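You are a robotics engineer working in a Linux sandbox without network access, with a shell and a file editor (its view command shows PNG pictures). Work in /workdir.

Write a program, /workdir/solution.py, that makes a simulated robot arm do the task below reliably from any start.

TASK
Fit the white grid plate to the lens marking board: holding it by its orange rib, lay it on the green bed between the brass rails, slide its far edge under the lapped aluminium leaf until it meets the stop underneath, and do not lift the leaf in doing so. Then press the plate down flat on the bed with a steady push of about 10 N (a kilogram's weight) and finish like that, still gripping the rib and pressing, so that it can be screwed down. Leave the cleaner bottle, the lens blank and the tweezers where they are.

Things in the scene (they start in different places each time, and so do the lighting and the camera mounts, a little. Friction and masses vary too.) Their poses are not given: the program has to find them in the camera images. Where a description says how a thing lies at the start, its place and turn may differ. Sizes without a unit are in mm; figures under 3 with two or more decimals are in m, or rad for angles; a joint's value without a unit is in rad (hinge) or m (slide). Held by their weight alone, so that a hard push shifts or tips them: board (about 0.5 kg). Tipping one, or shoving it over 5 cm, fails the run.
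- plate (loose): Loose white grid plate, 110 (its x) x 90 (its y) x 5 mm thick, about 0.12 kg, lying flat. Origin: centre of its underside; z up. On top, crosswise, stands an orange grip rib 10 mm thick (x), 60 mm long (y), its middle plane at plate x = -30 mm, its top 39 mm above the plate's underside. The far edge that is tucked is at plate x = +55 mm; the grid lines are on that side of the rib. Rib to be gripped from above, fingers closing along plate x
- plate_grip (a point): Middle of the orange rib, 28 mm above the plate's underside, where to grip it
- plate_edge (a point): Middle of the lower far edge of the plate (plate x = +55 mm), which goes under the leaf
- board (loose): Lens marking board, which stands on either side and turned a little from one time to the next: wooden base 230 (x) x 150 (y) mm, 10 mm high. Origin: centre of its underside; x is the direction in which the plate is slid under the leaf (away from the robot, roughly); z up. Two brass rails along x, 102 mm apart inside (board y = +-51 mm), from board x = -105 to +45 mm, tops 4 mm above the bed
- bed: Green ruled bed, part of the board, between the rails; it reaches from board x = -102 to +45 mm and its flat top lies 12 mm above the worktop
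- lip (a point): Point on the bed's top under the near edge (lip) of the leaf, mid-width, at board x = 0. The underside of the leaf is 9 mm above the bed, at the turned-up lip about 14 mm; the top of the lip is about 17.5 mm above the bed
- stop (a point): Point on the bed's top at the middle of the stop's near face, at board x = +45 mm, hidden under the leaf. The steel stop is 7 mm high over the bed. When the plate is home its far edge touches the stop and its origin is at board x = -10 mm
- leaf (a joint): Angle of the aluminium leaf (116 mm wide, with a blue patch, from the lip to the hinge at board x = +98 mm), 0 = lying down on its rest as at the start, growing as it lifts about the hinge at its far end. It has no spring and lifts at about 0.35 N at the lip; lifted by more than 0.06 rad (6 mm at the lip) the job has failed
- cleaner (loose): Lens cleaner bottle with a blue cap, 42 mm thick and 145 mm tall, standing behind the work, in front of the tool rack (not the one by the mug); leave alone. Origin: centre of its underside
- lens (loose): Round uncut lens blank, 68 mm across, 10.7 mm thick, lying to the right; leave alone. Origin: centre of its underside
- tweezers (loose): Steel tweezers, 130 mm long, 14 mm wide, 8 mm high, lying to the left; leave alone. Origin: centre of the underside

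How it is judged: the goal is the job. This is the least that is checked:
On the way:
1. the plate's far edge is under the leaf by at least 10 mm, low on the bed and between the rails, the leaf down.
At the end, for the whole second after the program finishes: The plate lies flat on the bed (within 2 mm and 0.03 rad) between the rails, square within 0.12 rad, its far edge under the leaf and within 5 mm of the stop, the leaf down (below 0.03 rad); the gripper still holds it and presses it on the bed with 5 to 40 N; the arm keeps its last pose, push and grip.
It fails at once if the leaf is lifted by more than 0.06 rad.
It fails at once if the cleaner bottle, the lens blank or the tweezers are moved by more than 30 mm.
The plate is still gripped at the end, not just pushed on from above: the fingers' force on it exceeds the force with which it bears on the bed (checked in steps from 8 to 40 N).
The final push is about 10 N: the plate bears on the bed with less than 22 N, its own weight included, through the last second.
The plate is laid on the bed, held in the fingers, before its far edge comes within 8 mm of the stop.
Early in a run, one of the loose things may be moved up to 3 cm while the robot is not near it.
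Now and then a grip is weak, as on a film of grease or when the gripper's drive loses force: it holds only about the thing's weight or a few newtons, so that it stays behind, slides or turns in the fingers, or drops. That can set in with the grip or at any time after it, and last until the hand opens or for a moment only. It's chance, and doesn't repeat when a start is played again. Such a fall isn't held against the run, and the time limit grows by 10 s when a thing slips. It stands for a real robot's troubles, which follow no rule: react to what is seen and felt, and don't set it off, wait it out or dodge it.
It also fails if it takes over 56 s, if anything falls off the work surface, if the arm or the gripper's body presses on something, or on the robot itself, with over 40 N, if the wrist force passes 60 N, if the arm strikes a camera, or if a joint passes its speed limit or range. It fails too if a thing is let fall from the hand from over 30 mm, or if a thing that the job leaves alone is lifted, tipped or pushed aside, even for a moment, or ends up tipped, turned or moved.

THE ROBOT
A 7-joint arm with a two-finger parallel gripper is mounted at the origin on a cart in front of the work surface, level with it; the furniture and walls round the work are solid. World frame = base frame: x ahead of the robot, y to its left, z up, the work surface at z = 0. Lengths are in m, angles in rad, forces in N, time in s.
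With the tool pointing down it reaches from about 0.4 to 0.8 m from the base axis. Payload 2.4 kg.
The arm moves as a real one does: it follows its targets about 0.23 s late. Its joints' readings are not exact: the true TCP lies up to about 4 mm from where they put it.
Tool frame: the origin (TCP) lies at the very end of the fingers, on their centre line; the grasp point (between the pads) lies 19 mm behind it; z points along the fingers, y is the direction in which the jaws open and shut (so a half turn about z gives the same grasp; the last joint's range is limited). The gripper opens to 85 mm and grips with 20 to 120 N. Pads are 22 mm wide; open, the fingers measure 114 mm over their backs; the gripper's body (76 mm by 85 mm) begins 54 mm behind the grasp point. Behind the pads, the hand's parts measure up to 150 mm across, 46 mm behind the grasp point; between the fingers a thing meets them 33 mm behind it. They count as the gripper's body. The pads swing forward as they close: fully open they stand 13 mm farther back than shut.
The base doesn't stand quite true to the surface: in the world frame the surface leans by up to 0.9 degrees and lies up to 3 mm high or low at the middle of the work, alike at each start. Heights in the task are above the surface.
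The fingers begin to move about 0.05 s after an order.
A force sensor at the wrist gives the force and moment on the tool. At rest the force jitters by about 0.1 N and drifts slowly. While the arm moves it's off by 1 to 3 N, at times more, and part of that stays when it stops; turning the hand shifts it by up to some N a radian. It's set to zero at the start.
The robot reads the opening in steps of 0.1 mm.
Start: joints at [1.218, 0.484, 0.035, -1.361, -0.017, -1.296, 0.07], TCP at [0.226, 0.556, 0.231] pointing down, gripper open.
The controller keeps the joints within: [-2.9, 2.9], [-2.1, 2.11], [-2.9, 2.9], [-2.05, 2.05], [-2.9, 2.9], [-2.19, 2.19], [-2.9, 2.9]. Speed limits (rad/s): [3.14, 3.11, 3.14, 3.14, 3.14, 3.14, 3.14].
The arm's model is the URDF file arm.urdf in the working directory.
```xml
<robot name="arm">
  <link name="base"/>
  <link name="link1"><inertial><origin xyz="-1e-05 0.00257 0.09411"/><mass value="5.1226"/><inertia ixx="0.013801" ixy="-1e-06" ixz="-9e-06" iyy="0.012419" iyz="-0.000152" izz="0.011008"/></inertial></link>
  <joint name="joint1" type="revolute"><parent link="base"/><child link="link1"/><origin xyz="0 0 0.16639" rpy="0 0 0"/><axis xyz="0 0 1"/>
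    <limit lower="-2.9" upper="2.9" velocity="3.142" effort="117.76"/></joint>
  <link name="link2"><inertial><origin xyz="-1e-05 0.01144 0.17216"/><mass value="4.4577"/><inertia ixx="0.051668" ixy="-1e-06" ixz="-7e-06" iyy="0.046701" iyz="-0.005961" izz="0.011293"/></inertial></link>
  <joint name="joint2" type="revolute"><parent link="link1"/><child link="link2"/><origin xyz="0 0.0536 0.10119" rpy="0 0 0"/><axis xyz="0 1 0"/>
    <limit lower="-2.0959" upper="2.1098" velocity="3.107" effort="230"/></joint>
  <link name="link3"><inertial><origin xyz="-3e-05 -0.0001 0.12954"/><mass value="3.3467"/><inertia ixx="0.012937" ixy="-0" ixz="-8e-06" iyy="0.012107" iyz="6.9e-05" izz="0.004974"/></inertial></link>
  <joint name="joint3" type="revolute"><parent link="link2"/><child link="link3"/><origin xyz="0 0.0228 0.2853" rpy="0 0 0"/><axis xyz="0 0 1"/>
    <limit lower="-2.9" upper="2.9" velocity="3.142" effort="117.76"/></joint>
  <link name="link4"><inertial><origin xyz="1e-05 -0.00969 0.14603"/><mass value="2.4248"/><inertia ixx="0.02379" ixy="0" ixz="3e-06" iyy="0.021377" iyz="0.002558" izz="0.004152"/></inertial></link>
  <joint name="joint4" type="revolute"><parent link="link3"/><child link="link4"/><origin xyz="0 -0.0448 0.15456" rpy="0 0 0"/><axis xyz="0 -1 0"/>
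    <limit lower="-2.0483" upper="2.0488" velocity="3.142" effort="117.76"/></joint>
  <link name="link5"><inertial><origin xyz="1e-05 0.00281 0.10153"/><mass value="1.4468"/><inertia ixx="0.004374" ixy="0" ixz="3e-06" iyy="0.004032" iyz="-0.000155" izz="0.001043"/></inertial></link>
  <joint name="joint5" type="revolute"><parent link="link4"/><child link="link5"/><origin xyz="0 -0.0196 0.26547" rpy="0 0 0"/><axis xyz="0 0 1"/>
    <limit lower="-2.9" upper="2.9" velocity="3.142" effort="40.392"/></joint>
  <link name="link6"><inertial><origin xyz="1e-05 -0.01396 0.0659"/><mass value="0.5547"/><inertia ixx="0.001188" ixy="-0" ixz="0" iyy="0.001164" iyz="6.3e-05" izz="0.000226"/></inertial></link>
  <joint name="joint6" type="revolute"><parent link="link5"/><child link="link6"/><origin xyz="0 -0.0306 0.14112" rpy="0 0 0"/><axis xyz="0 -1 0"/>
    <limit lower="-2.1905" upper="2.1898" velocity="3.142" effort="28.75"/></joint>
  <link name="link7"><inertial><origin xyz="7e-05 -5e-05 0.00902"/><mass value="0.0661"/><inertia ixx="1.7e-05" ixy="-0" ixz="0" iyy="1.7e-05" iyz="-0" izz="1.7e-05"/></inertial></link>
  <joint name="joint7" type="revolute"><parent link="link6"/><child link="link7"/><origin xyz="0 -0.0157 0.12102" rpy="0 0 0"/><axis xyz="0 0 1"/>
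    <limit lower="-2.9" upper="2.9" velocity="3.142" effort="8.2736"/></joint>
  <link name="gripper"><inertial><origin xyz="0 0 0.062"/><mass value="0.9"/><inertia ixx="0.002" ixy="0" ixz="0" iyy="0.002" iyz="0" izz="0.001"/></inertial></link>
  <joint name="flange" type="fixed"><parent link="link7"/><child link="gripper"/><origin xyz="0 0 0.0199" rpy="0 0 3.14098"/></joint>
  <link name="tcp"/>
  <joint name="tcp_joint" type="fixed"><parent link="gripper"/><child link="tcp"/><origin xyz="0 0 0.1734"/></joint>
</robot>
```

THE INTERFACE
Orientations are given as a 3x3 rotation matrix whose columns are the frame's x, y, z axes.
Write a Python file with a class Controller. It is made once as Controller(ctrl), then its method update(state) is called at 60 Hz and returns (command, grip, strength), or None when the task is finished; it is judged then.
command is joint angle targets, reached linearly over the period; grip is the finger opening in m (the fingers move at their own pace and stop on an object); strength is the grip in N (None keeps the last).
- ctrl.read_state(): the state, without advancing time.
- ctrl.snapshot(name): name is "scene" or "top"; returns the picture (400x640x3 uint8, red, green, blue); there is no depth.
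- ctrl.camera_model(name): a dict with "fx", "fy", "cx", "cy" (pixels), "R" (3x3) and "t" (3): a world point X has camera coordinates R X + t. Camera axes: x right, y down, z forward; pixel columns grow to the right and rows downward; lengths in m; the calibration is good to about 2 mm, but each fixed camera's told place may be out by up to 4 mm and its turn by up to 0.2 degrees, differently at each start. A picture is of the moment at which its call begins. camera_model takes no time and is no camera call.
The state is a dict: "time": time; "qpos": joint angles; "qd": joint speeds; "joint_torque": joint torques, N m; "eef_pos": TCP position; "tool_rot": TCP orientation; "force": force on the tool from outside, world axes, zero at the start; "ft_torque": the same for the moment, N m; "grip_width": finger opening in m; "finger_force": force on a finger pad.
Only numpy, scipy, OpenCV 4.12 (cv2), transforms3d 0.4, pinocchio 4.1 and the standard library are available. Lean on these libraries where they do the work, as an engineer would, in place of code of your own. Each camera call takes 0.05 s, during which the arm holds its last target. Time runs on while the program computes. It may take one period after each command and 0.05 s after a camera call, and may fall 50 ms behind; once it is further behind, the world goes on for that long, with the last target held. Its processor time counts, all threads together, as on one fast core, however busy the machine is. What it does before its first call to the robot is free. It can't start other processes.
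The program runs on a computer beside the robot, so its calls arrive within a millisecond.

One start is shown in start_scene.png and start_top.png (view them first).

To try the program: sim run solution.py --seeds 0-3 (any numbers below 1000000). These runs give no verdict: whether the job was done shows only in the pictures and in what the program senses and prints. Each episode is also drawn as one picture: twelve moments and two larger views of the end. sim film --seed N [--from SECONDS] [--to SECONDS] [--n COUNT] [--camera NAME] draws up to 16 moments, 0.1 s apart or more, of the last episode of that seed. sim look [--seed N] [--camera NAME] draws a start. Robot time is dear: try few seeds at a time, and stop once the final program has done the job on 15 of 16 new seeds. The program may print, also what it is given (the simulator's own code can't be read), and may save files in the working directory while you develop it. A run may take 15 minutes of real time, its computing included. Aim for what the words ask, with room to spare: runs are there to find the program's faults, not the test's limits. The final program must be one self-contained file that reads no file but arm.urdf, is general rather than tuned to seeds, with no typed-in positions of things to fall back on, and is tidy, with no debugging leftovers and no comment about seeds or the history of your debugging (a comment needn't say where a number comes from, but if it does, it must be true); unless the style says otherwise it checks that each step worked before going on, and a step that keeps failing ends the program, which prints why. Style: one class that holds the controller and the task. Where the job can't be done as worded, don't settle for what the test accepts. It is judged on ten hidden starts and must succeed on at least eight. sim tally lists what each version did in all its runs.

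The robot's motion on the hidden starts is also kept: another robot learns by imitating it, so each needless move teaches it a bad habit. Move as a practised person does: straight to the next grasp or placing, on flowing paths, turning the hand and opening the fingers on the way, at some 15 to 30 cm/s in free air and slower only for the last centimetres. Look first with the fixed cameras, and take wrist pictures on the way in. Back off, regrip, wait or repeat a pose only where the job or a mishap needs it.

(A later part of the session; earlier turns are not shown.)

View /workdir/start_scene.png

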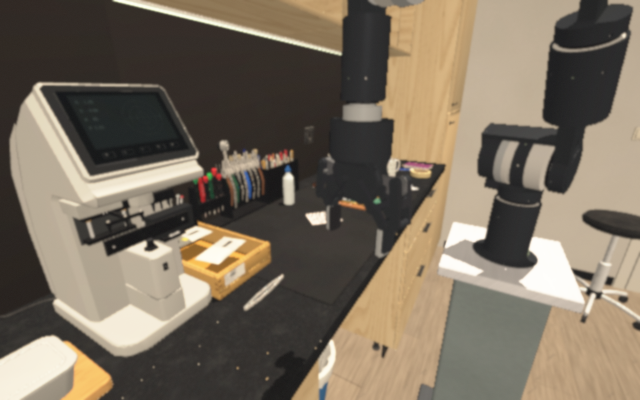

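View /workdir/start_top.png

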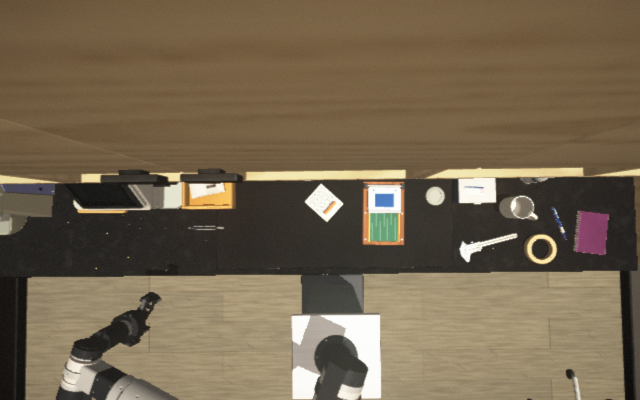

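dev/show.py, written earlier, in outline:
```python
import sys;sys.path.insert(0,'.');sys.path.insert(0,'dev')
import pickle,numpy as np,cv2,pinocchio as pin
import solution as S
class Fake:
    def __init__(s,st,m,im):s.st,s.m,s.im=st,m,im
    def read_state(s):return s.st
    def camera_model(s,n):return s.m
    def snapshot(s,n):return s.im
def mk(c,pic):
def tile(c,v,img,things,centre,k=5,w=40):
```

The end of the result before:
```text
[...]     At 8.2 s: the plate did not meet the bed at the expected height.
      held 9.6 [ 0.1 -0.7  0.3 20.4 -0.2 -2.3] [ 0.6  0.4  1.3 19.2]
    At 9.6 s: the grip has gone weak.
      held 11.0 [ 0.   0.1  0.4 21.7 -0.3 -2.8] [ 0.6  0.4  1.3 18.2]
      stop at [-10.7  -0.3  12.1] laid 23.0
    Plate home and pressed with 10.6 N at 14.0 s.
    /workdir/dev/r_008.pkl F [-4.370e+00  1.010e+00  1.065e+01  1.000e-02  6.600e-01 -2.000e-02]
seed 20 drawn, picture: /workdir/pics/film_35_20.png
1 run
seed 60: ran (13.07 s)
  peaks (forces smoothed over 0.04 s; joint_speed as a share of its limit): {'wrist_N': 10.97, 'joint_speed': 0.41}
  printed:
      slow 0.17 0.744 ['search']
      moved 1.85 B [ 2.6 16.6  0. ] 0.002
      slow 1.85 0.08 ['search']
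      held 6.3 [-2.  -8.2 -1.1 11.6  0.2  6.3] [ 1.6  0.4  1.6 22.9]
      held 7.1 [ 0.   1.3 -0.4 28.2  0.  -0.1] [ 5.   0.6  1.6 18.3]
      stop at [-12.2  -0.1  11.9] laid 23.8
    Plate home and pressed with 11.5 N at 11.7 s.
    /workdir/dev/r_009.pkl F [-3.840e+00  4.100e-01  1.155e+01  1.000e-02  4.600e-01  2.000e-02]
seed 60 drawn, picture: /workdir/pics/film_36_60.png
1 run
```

```bash
cd /workdir; python dev/show.py dev/r_008.pkl dev/r_009.pkl 18; python dev/plot.py dev/r_008.pkl 4 15
```

View /workdir/dev/o1.png

View /workdir/dev/o.png

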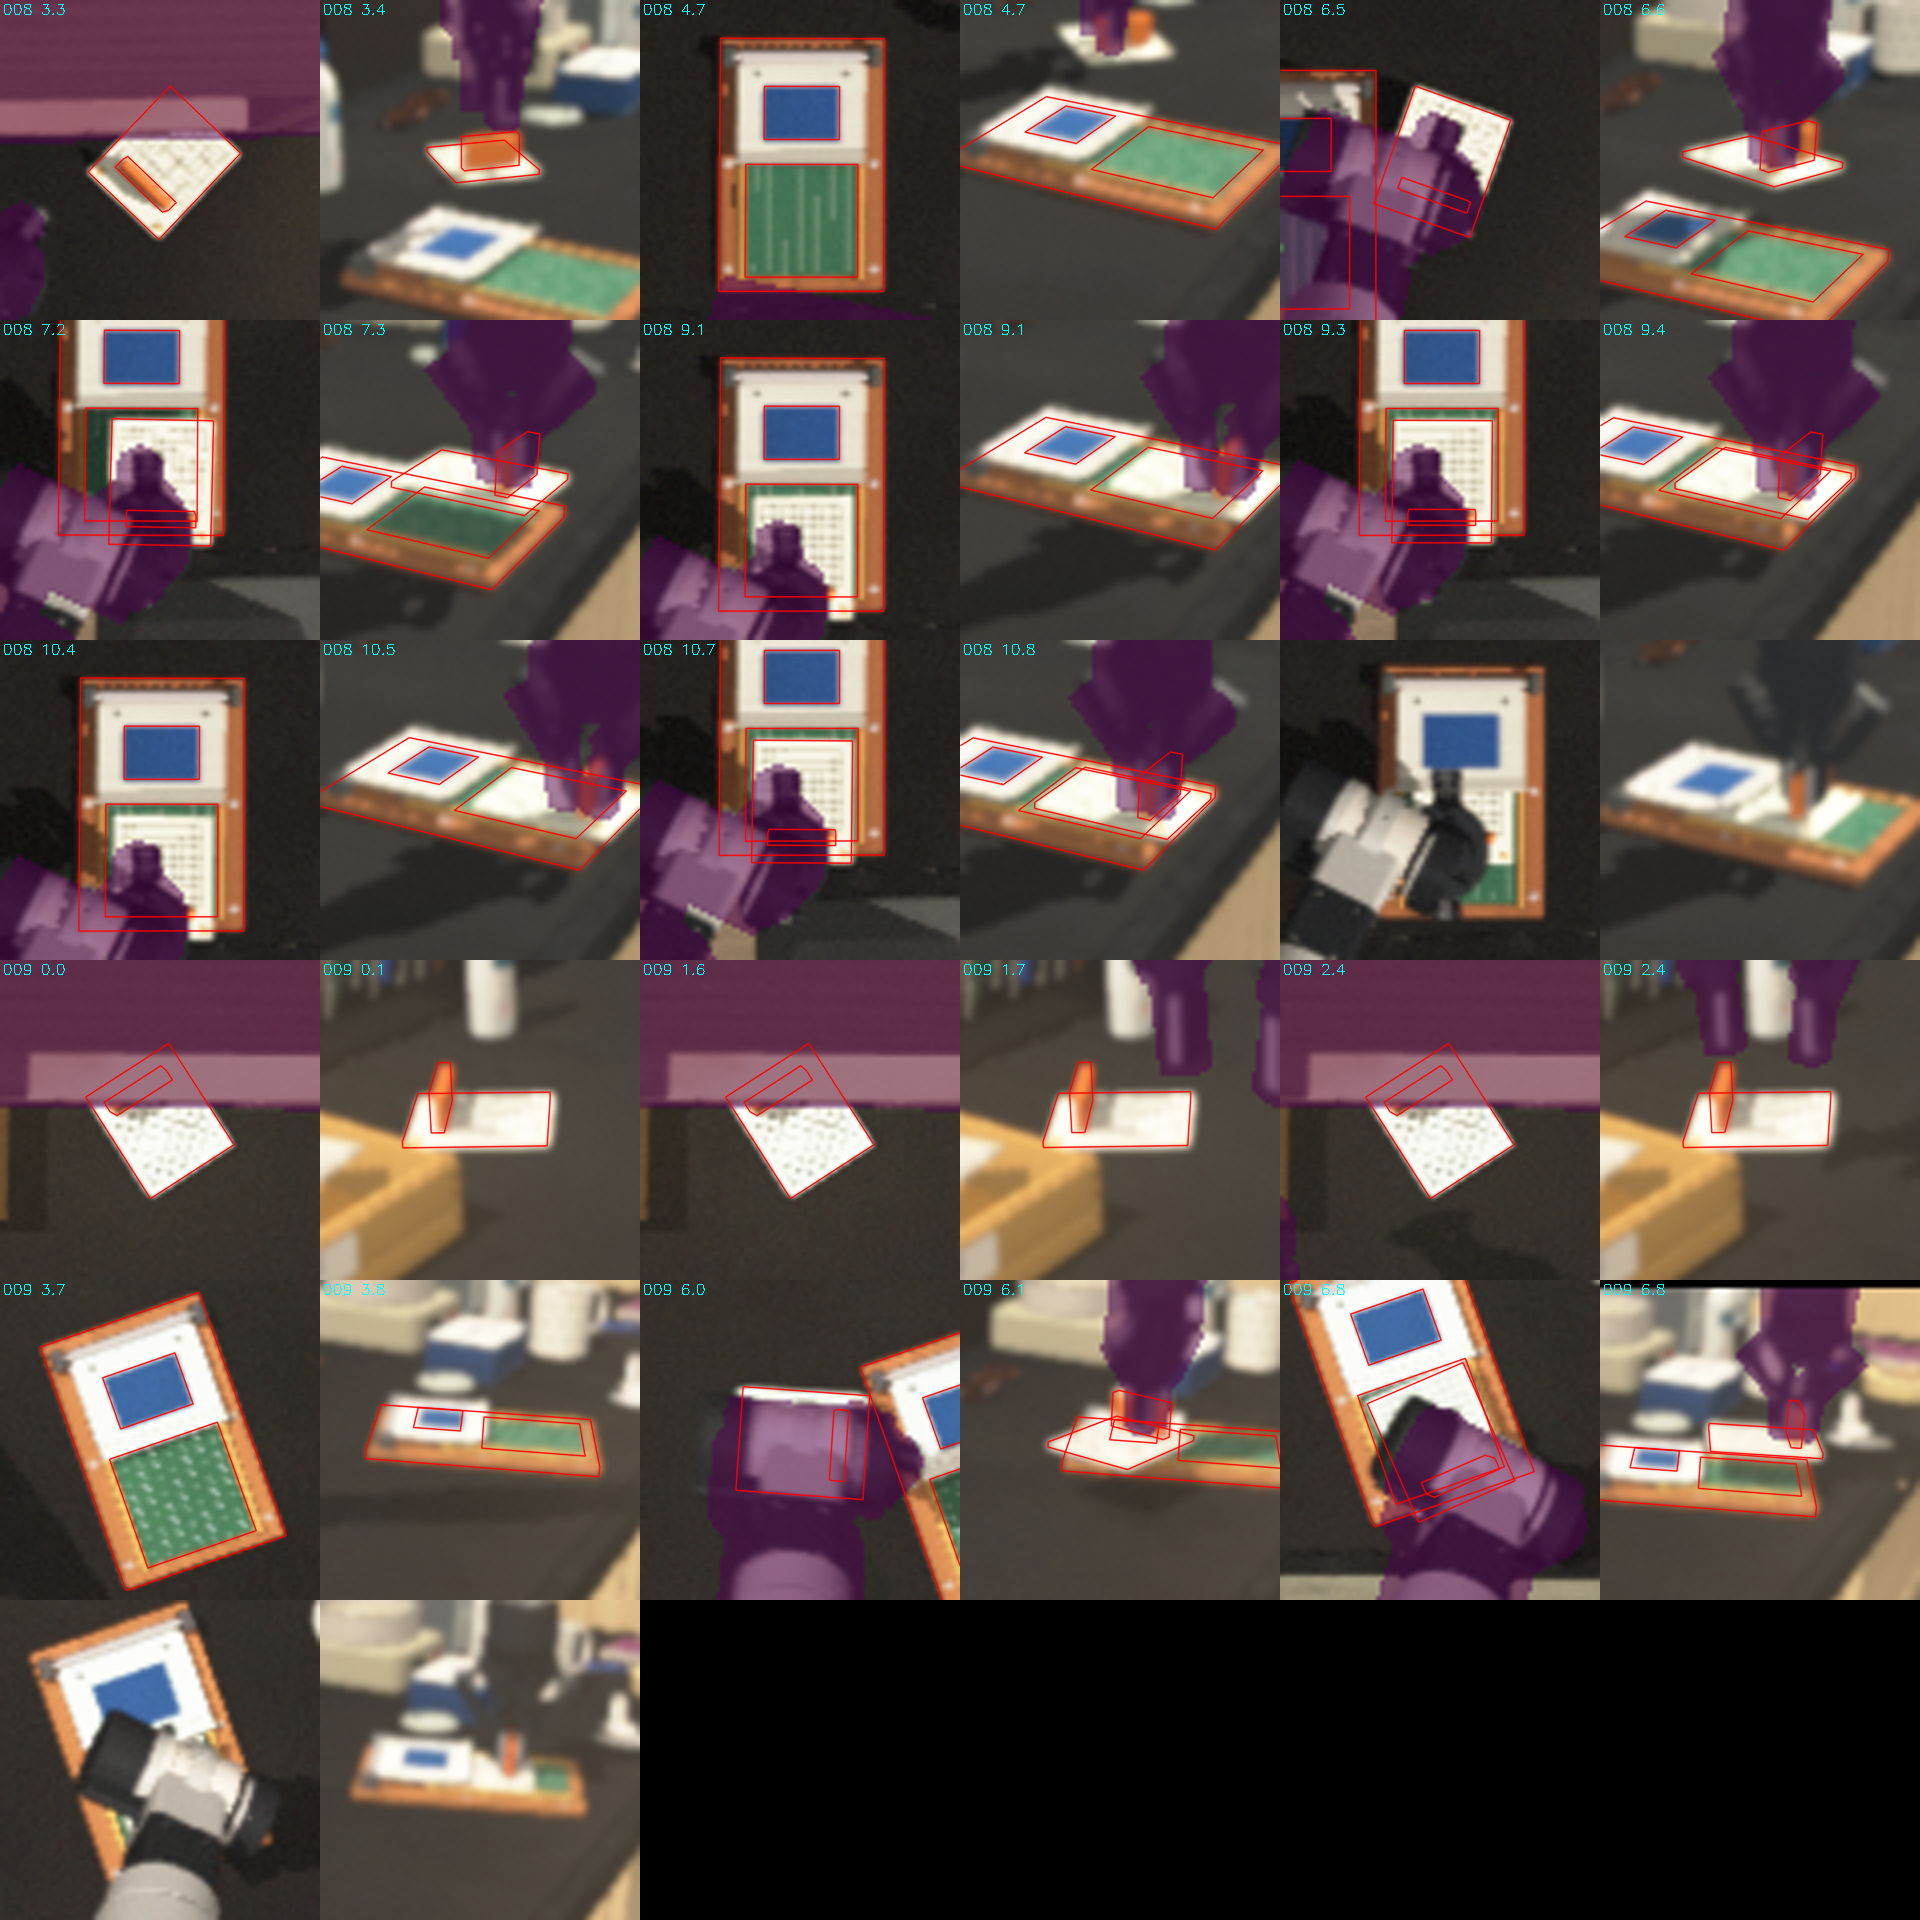

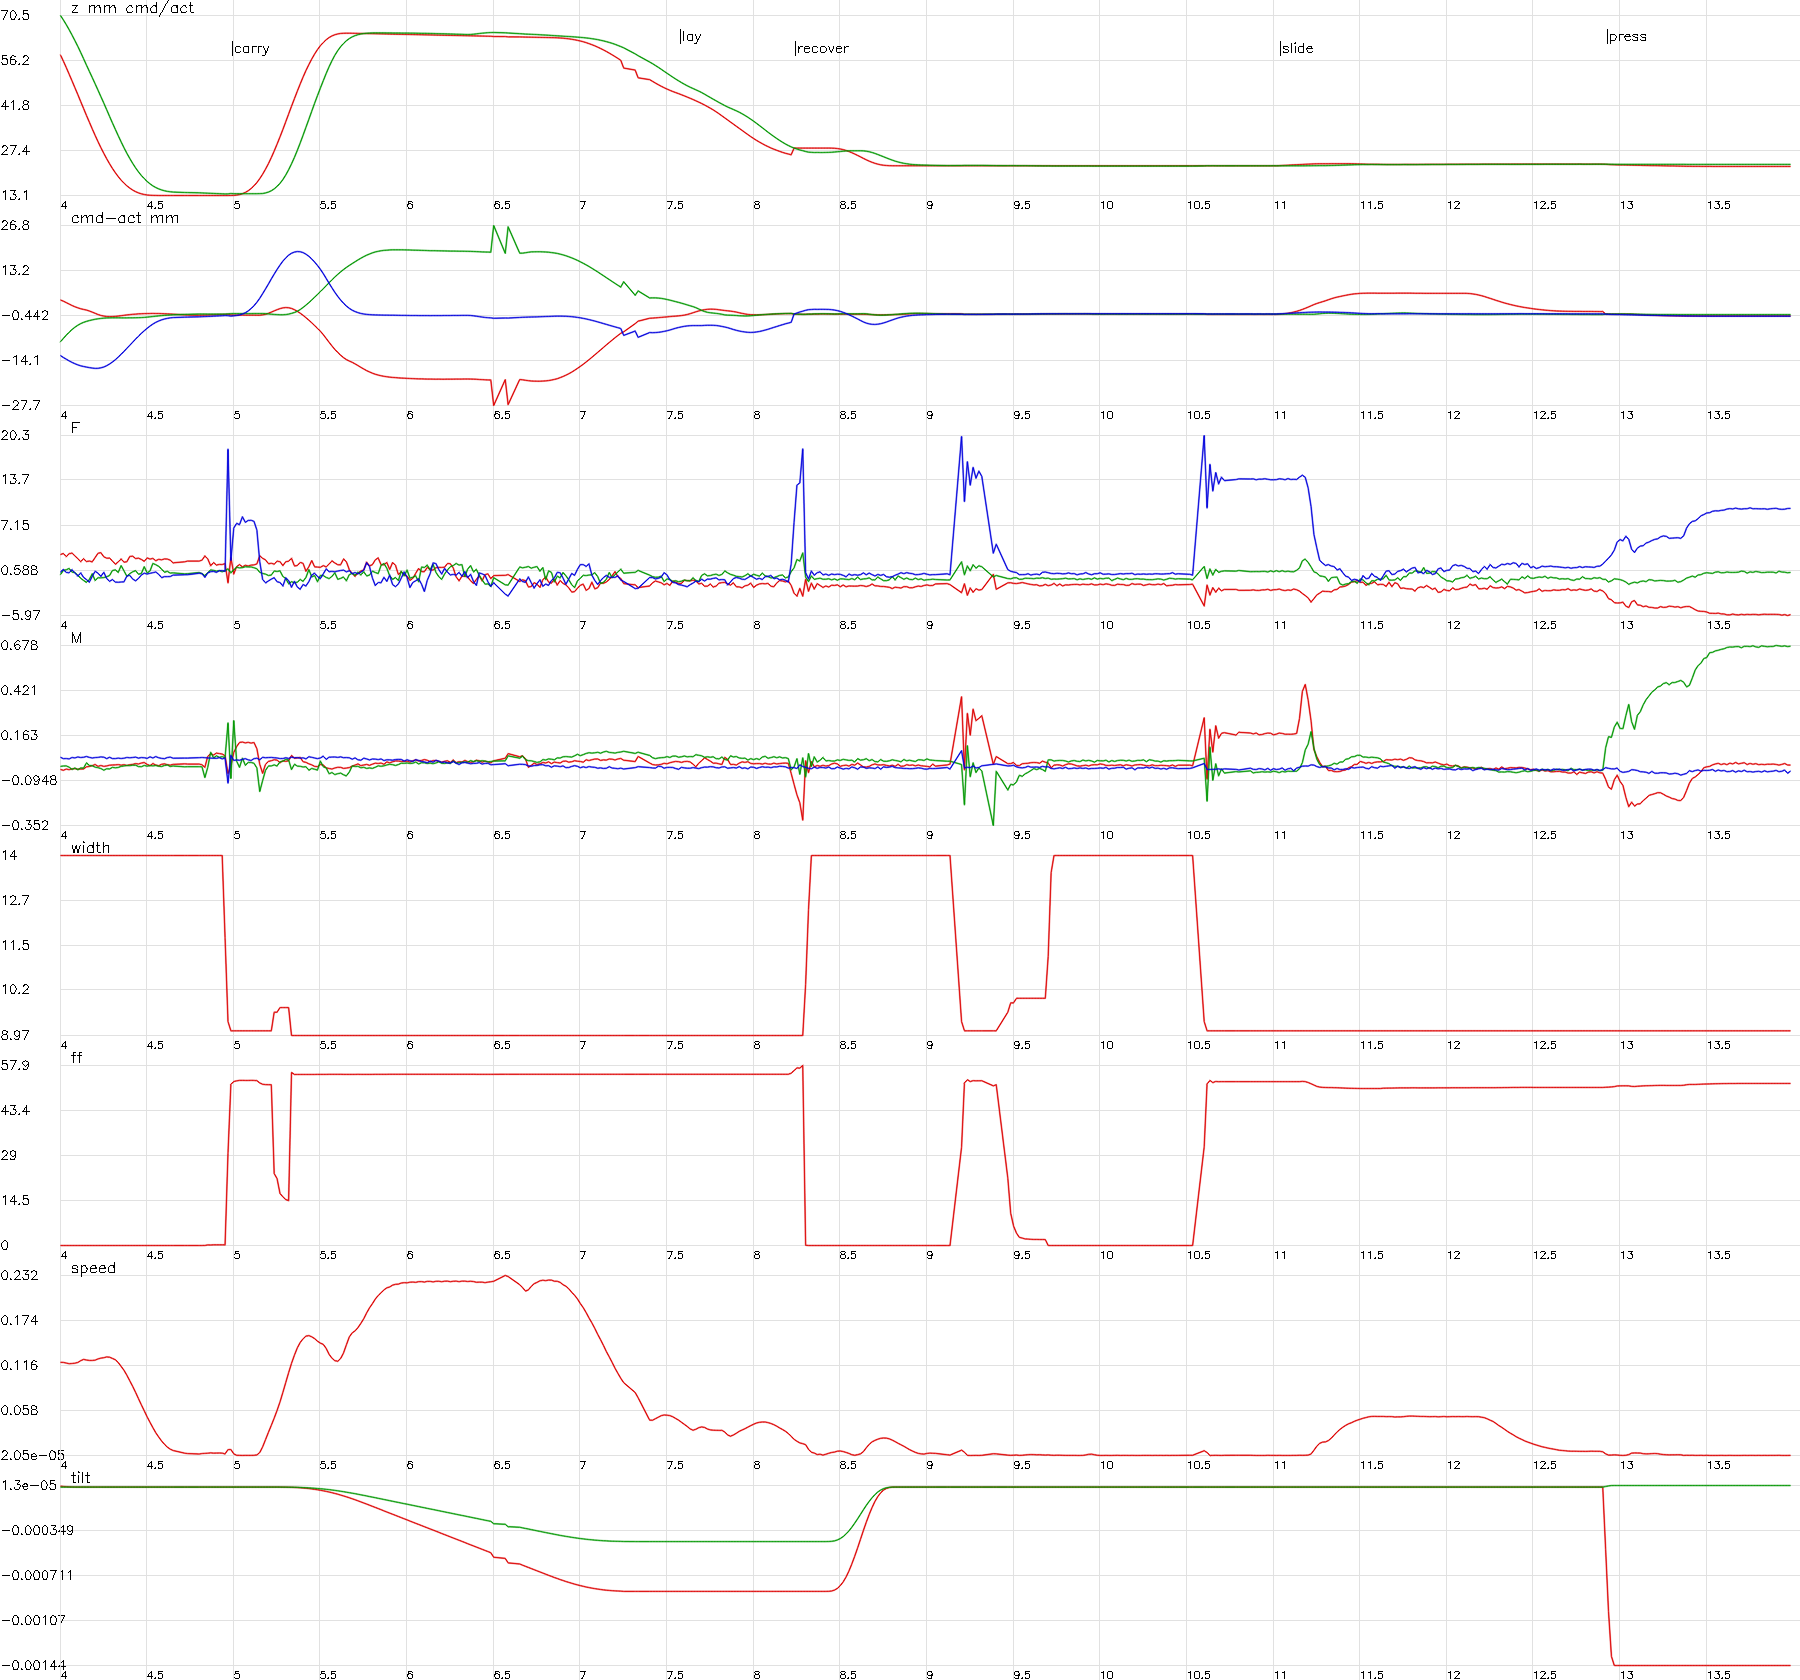

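```bash
cd /workdir; cat > dev/chk.py <<'E'
import sys;sys.path.insert(0,'dev');from show import *
def run(g):
    try:
        while 1:next(g)
    except StopIteration as e:return e.value
log,pics,notes=pickle.load(open('dev/r_008.pkl','rb'));c=S.Controller(Fake(pics[0][1],0,0))
for n in notes[:5]:print(n['t'],n['shape'],(n['pose'][:3,3]*1e3).round(1),round(c.yaw_of(pin.SE3(n['pose'])),3))
c.board=pin.SE3(notes[0]['pose']);p=pin.SE3(notes[1]['pose']);c.scene_shift=notes[3]['shift'];print('rib',p.act(S.GRIP_POINT));T=[]
for pic in pics[:6]:
    v=mk(c,pic);q=run(c.track([v],S.PLATE,p));print(pic[0],pic[1]['time'],pic[1]['eef_pos'].round(3),(q.translation*1e3).round(1),round(c.yaw_of(q),3),c.agreement([v],S.PLATE,q))
    v.seen[:]=1;T.append(tile(c,v,0,[(S.PLATE,p)],p.translation,8,35))
cv2.imwrite('dev/o.png',np.vstack([np.hstack(T[::2]),np.hstack(T[1::2])])[...,::-1])
E
python dev/chk.py
```

View /workdir/dev/o.png

```text
0.3 B [450.3  74.7   0. ] -0.023
0.5667 P [ 612.2 -193.3    0. ] -0.784
3.55 P [ 612.2 -193.3    0. ] -0.784
4.9 B [450.3  74.7   0. ] -0.023
6.7167 P [-18.4  28.7  14.2] 1.573
rib [ 0.59094102 -0.17210721  0.01100001]
top 0.0167 [0.226 0.556 0.231] [ 612.2 -193.3    0. ] -0.785 (np.float64(85.11428048952612), np.float64(0.8281879114045662))
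scene 0.1 [0.226 0.556 0.231] [ 612.2 -193.3    0. ] -0.784 (np.float64(87.05620087711698), np.float64(0.8747697886317519))
top 3.3 [ 0.512 -0.014  0.108] [ 612.2 -193.3    0. ] -0.784 (np.float64(85.25233101951602), np.float64(0.8284182225130554))
scene 3.3833 [ 0.523 -0.034  0.104] [ 612.2 -193.3    0. ] -0.784 (np.float64(87.97342409362469), np.float64(0.8791208703357997))
top 4.65 [ 0.591 -0.172  0.014] [ 612.2 -193.3    0. ] -0.784 (np.float64(0.0), np.float64(0.0))
scene 4.7333 [ 0.591 -0.172  0.014] [ 587.9 -190.7    0. ] -0.727 (np.float64(33.86795159176645), np.float64(0.520661149020529))
```

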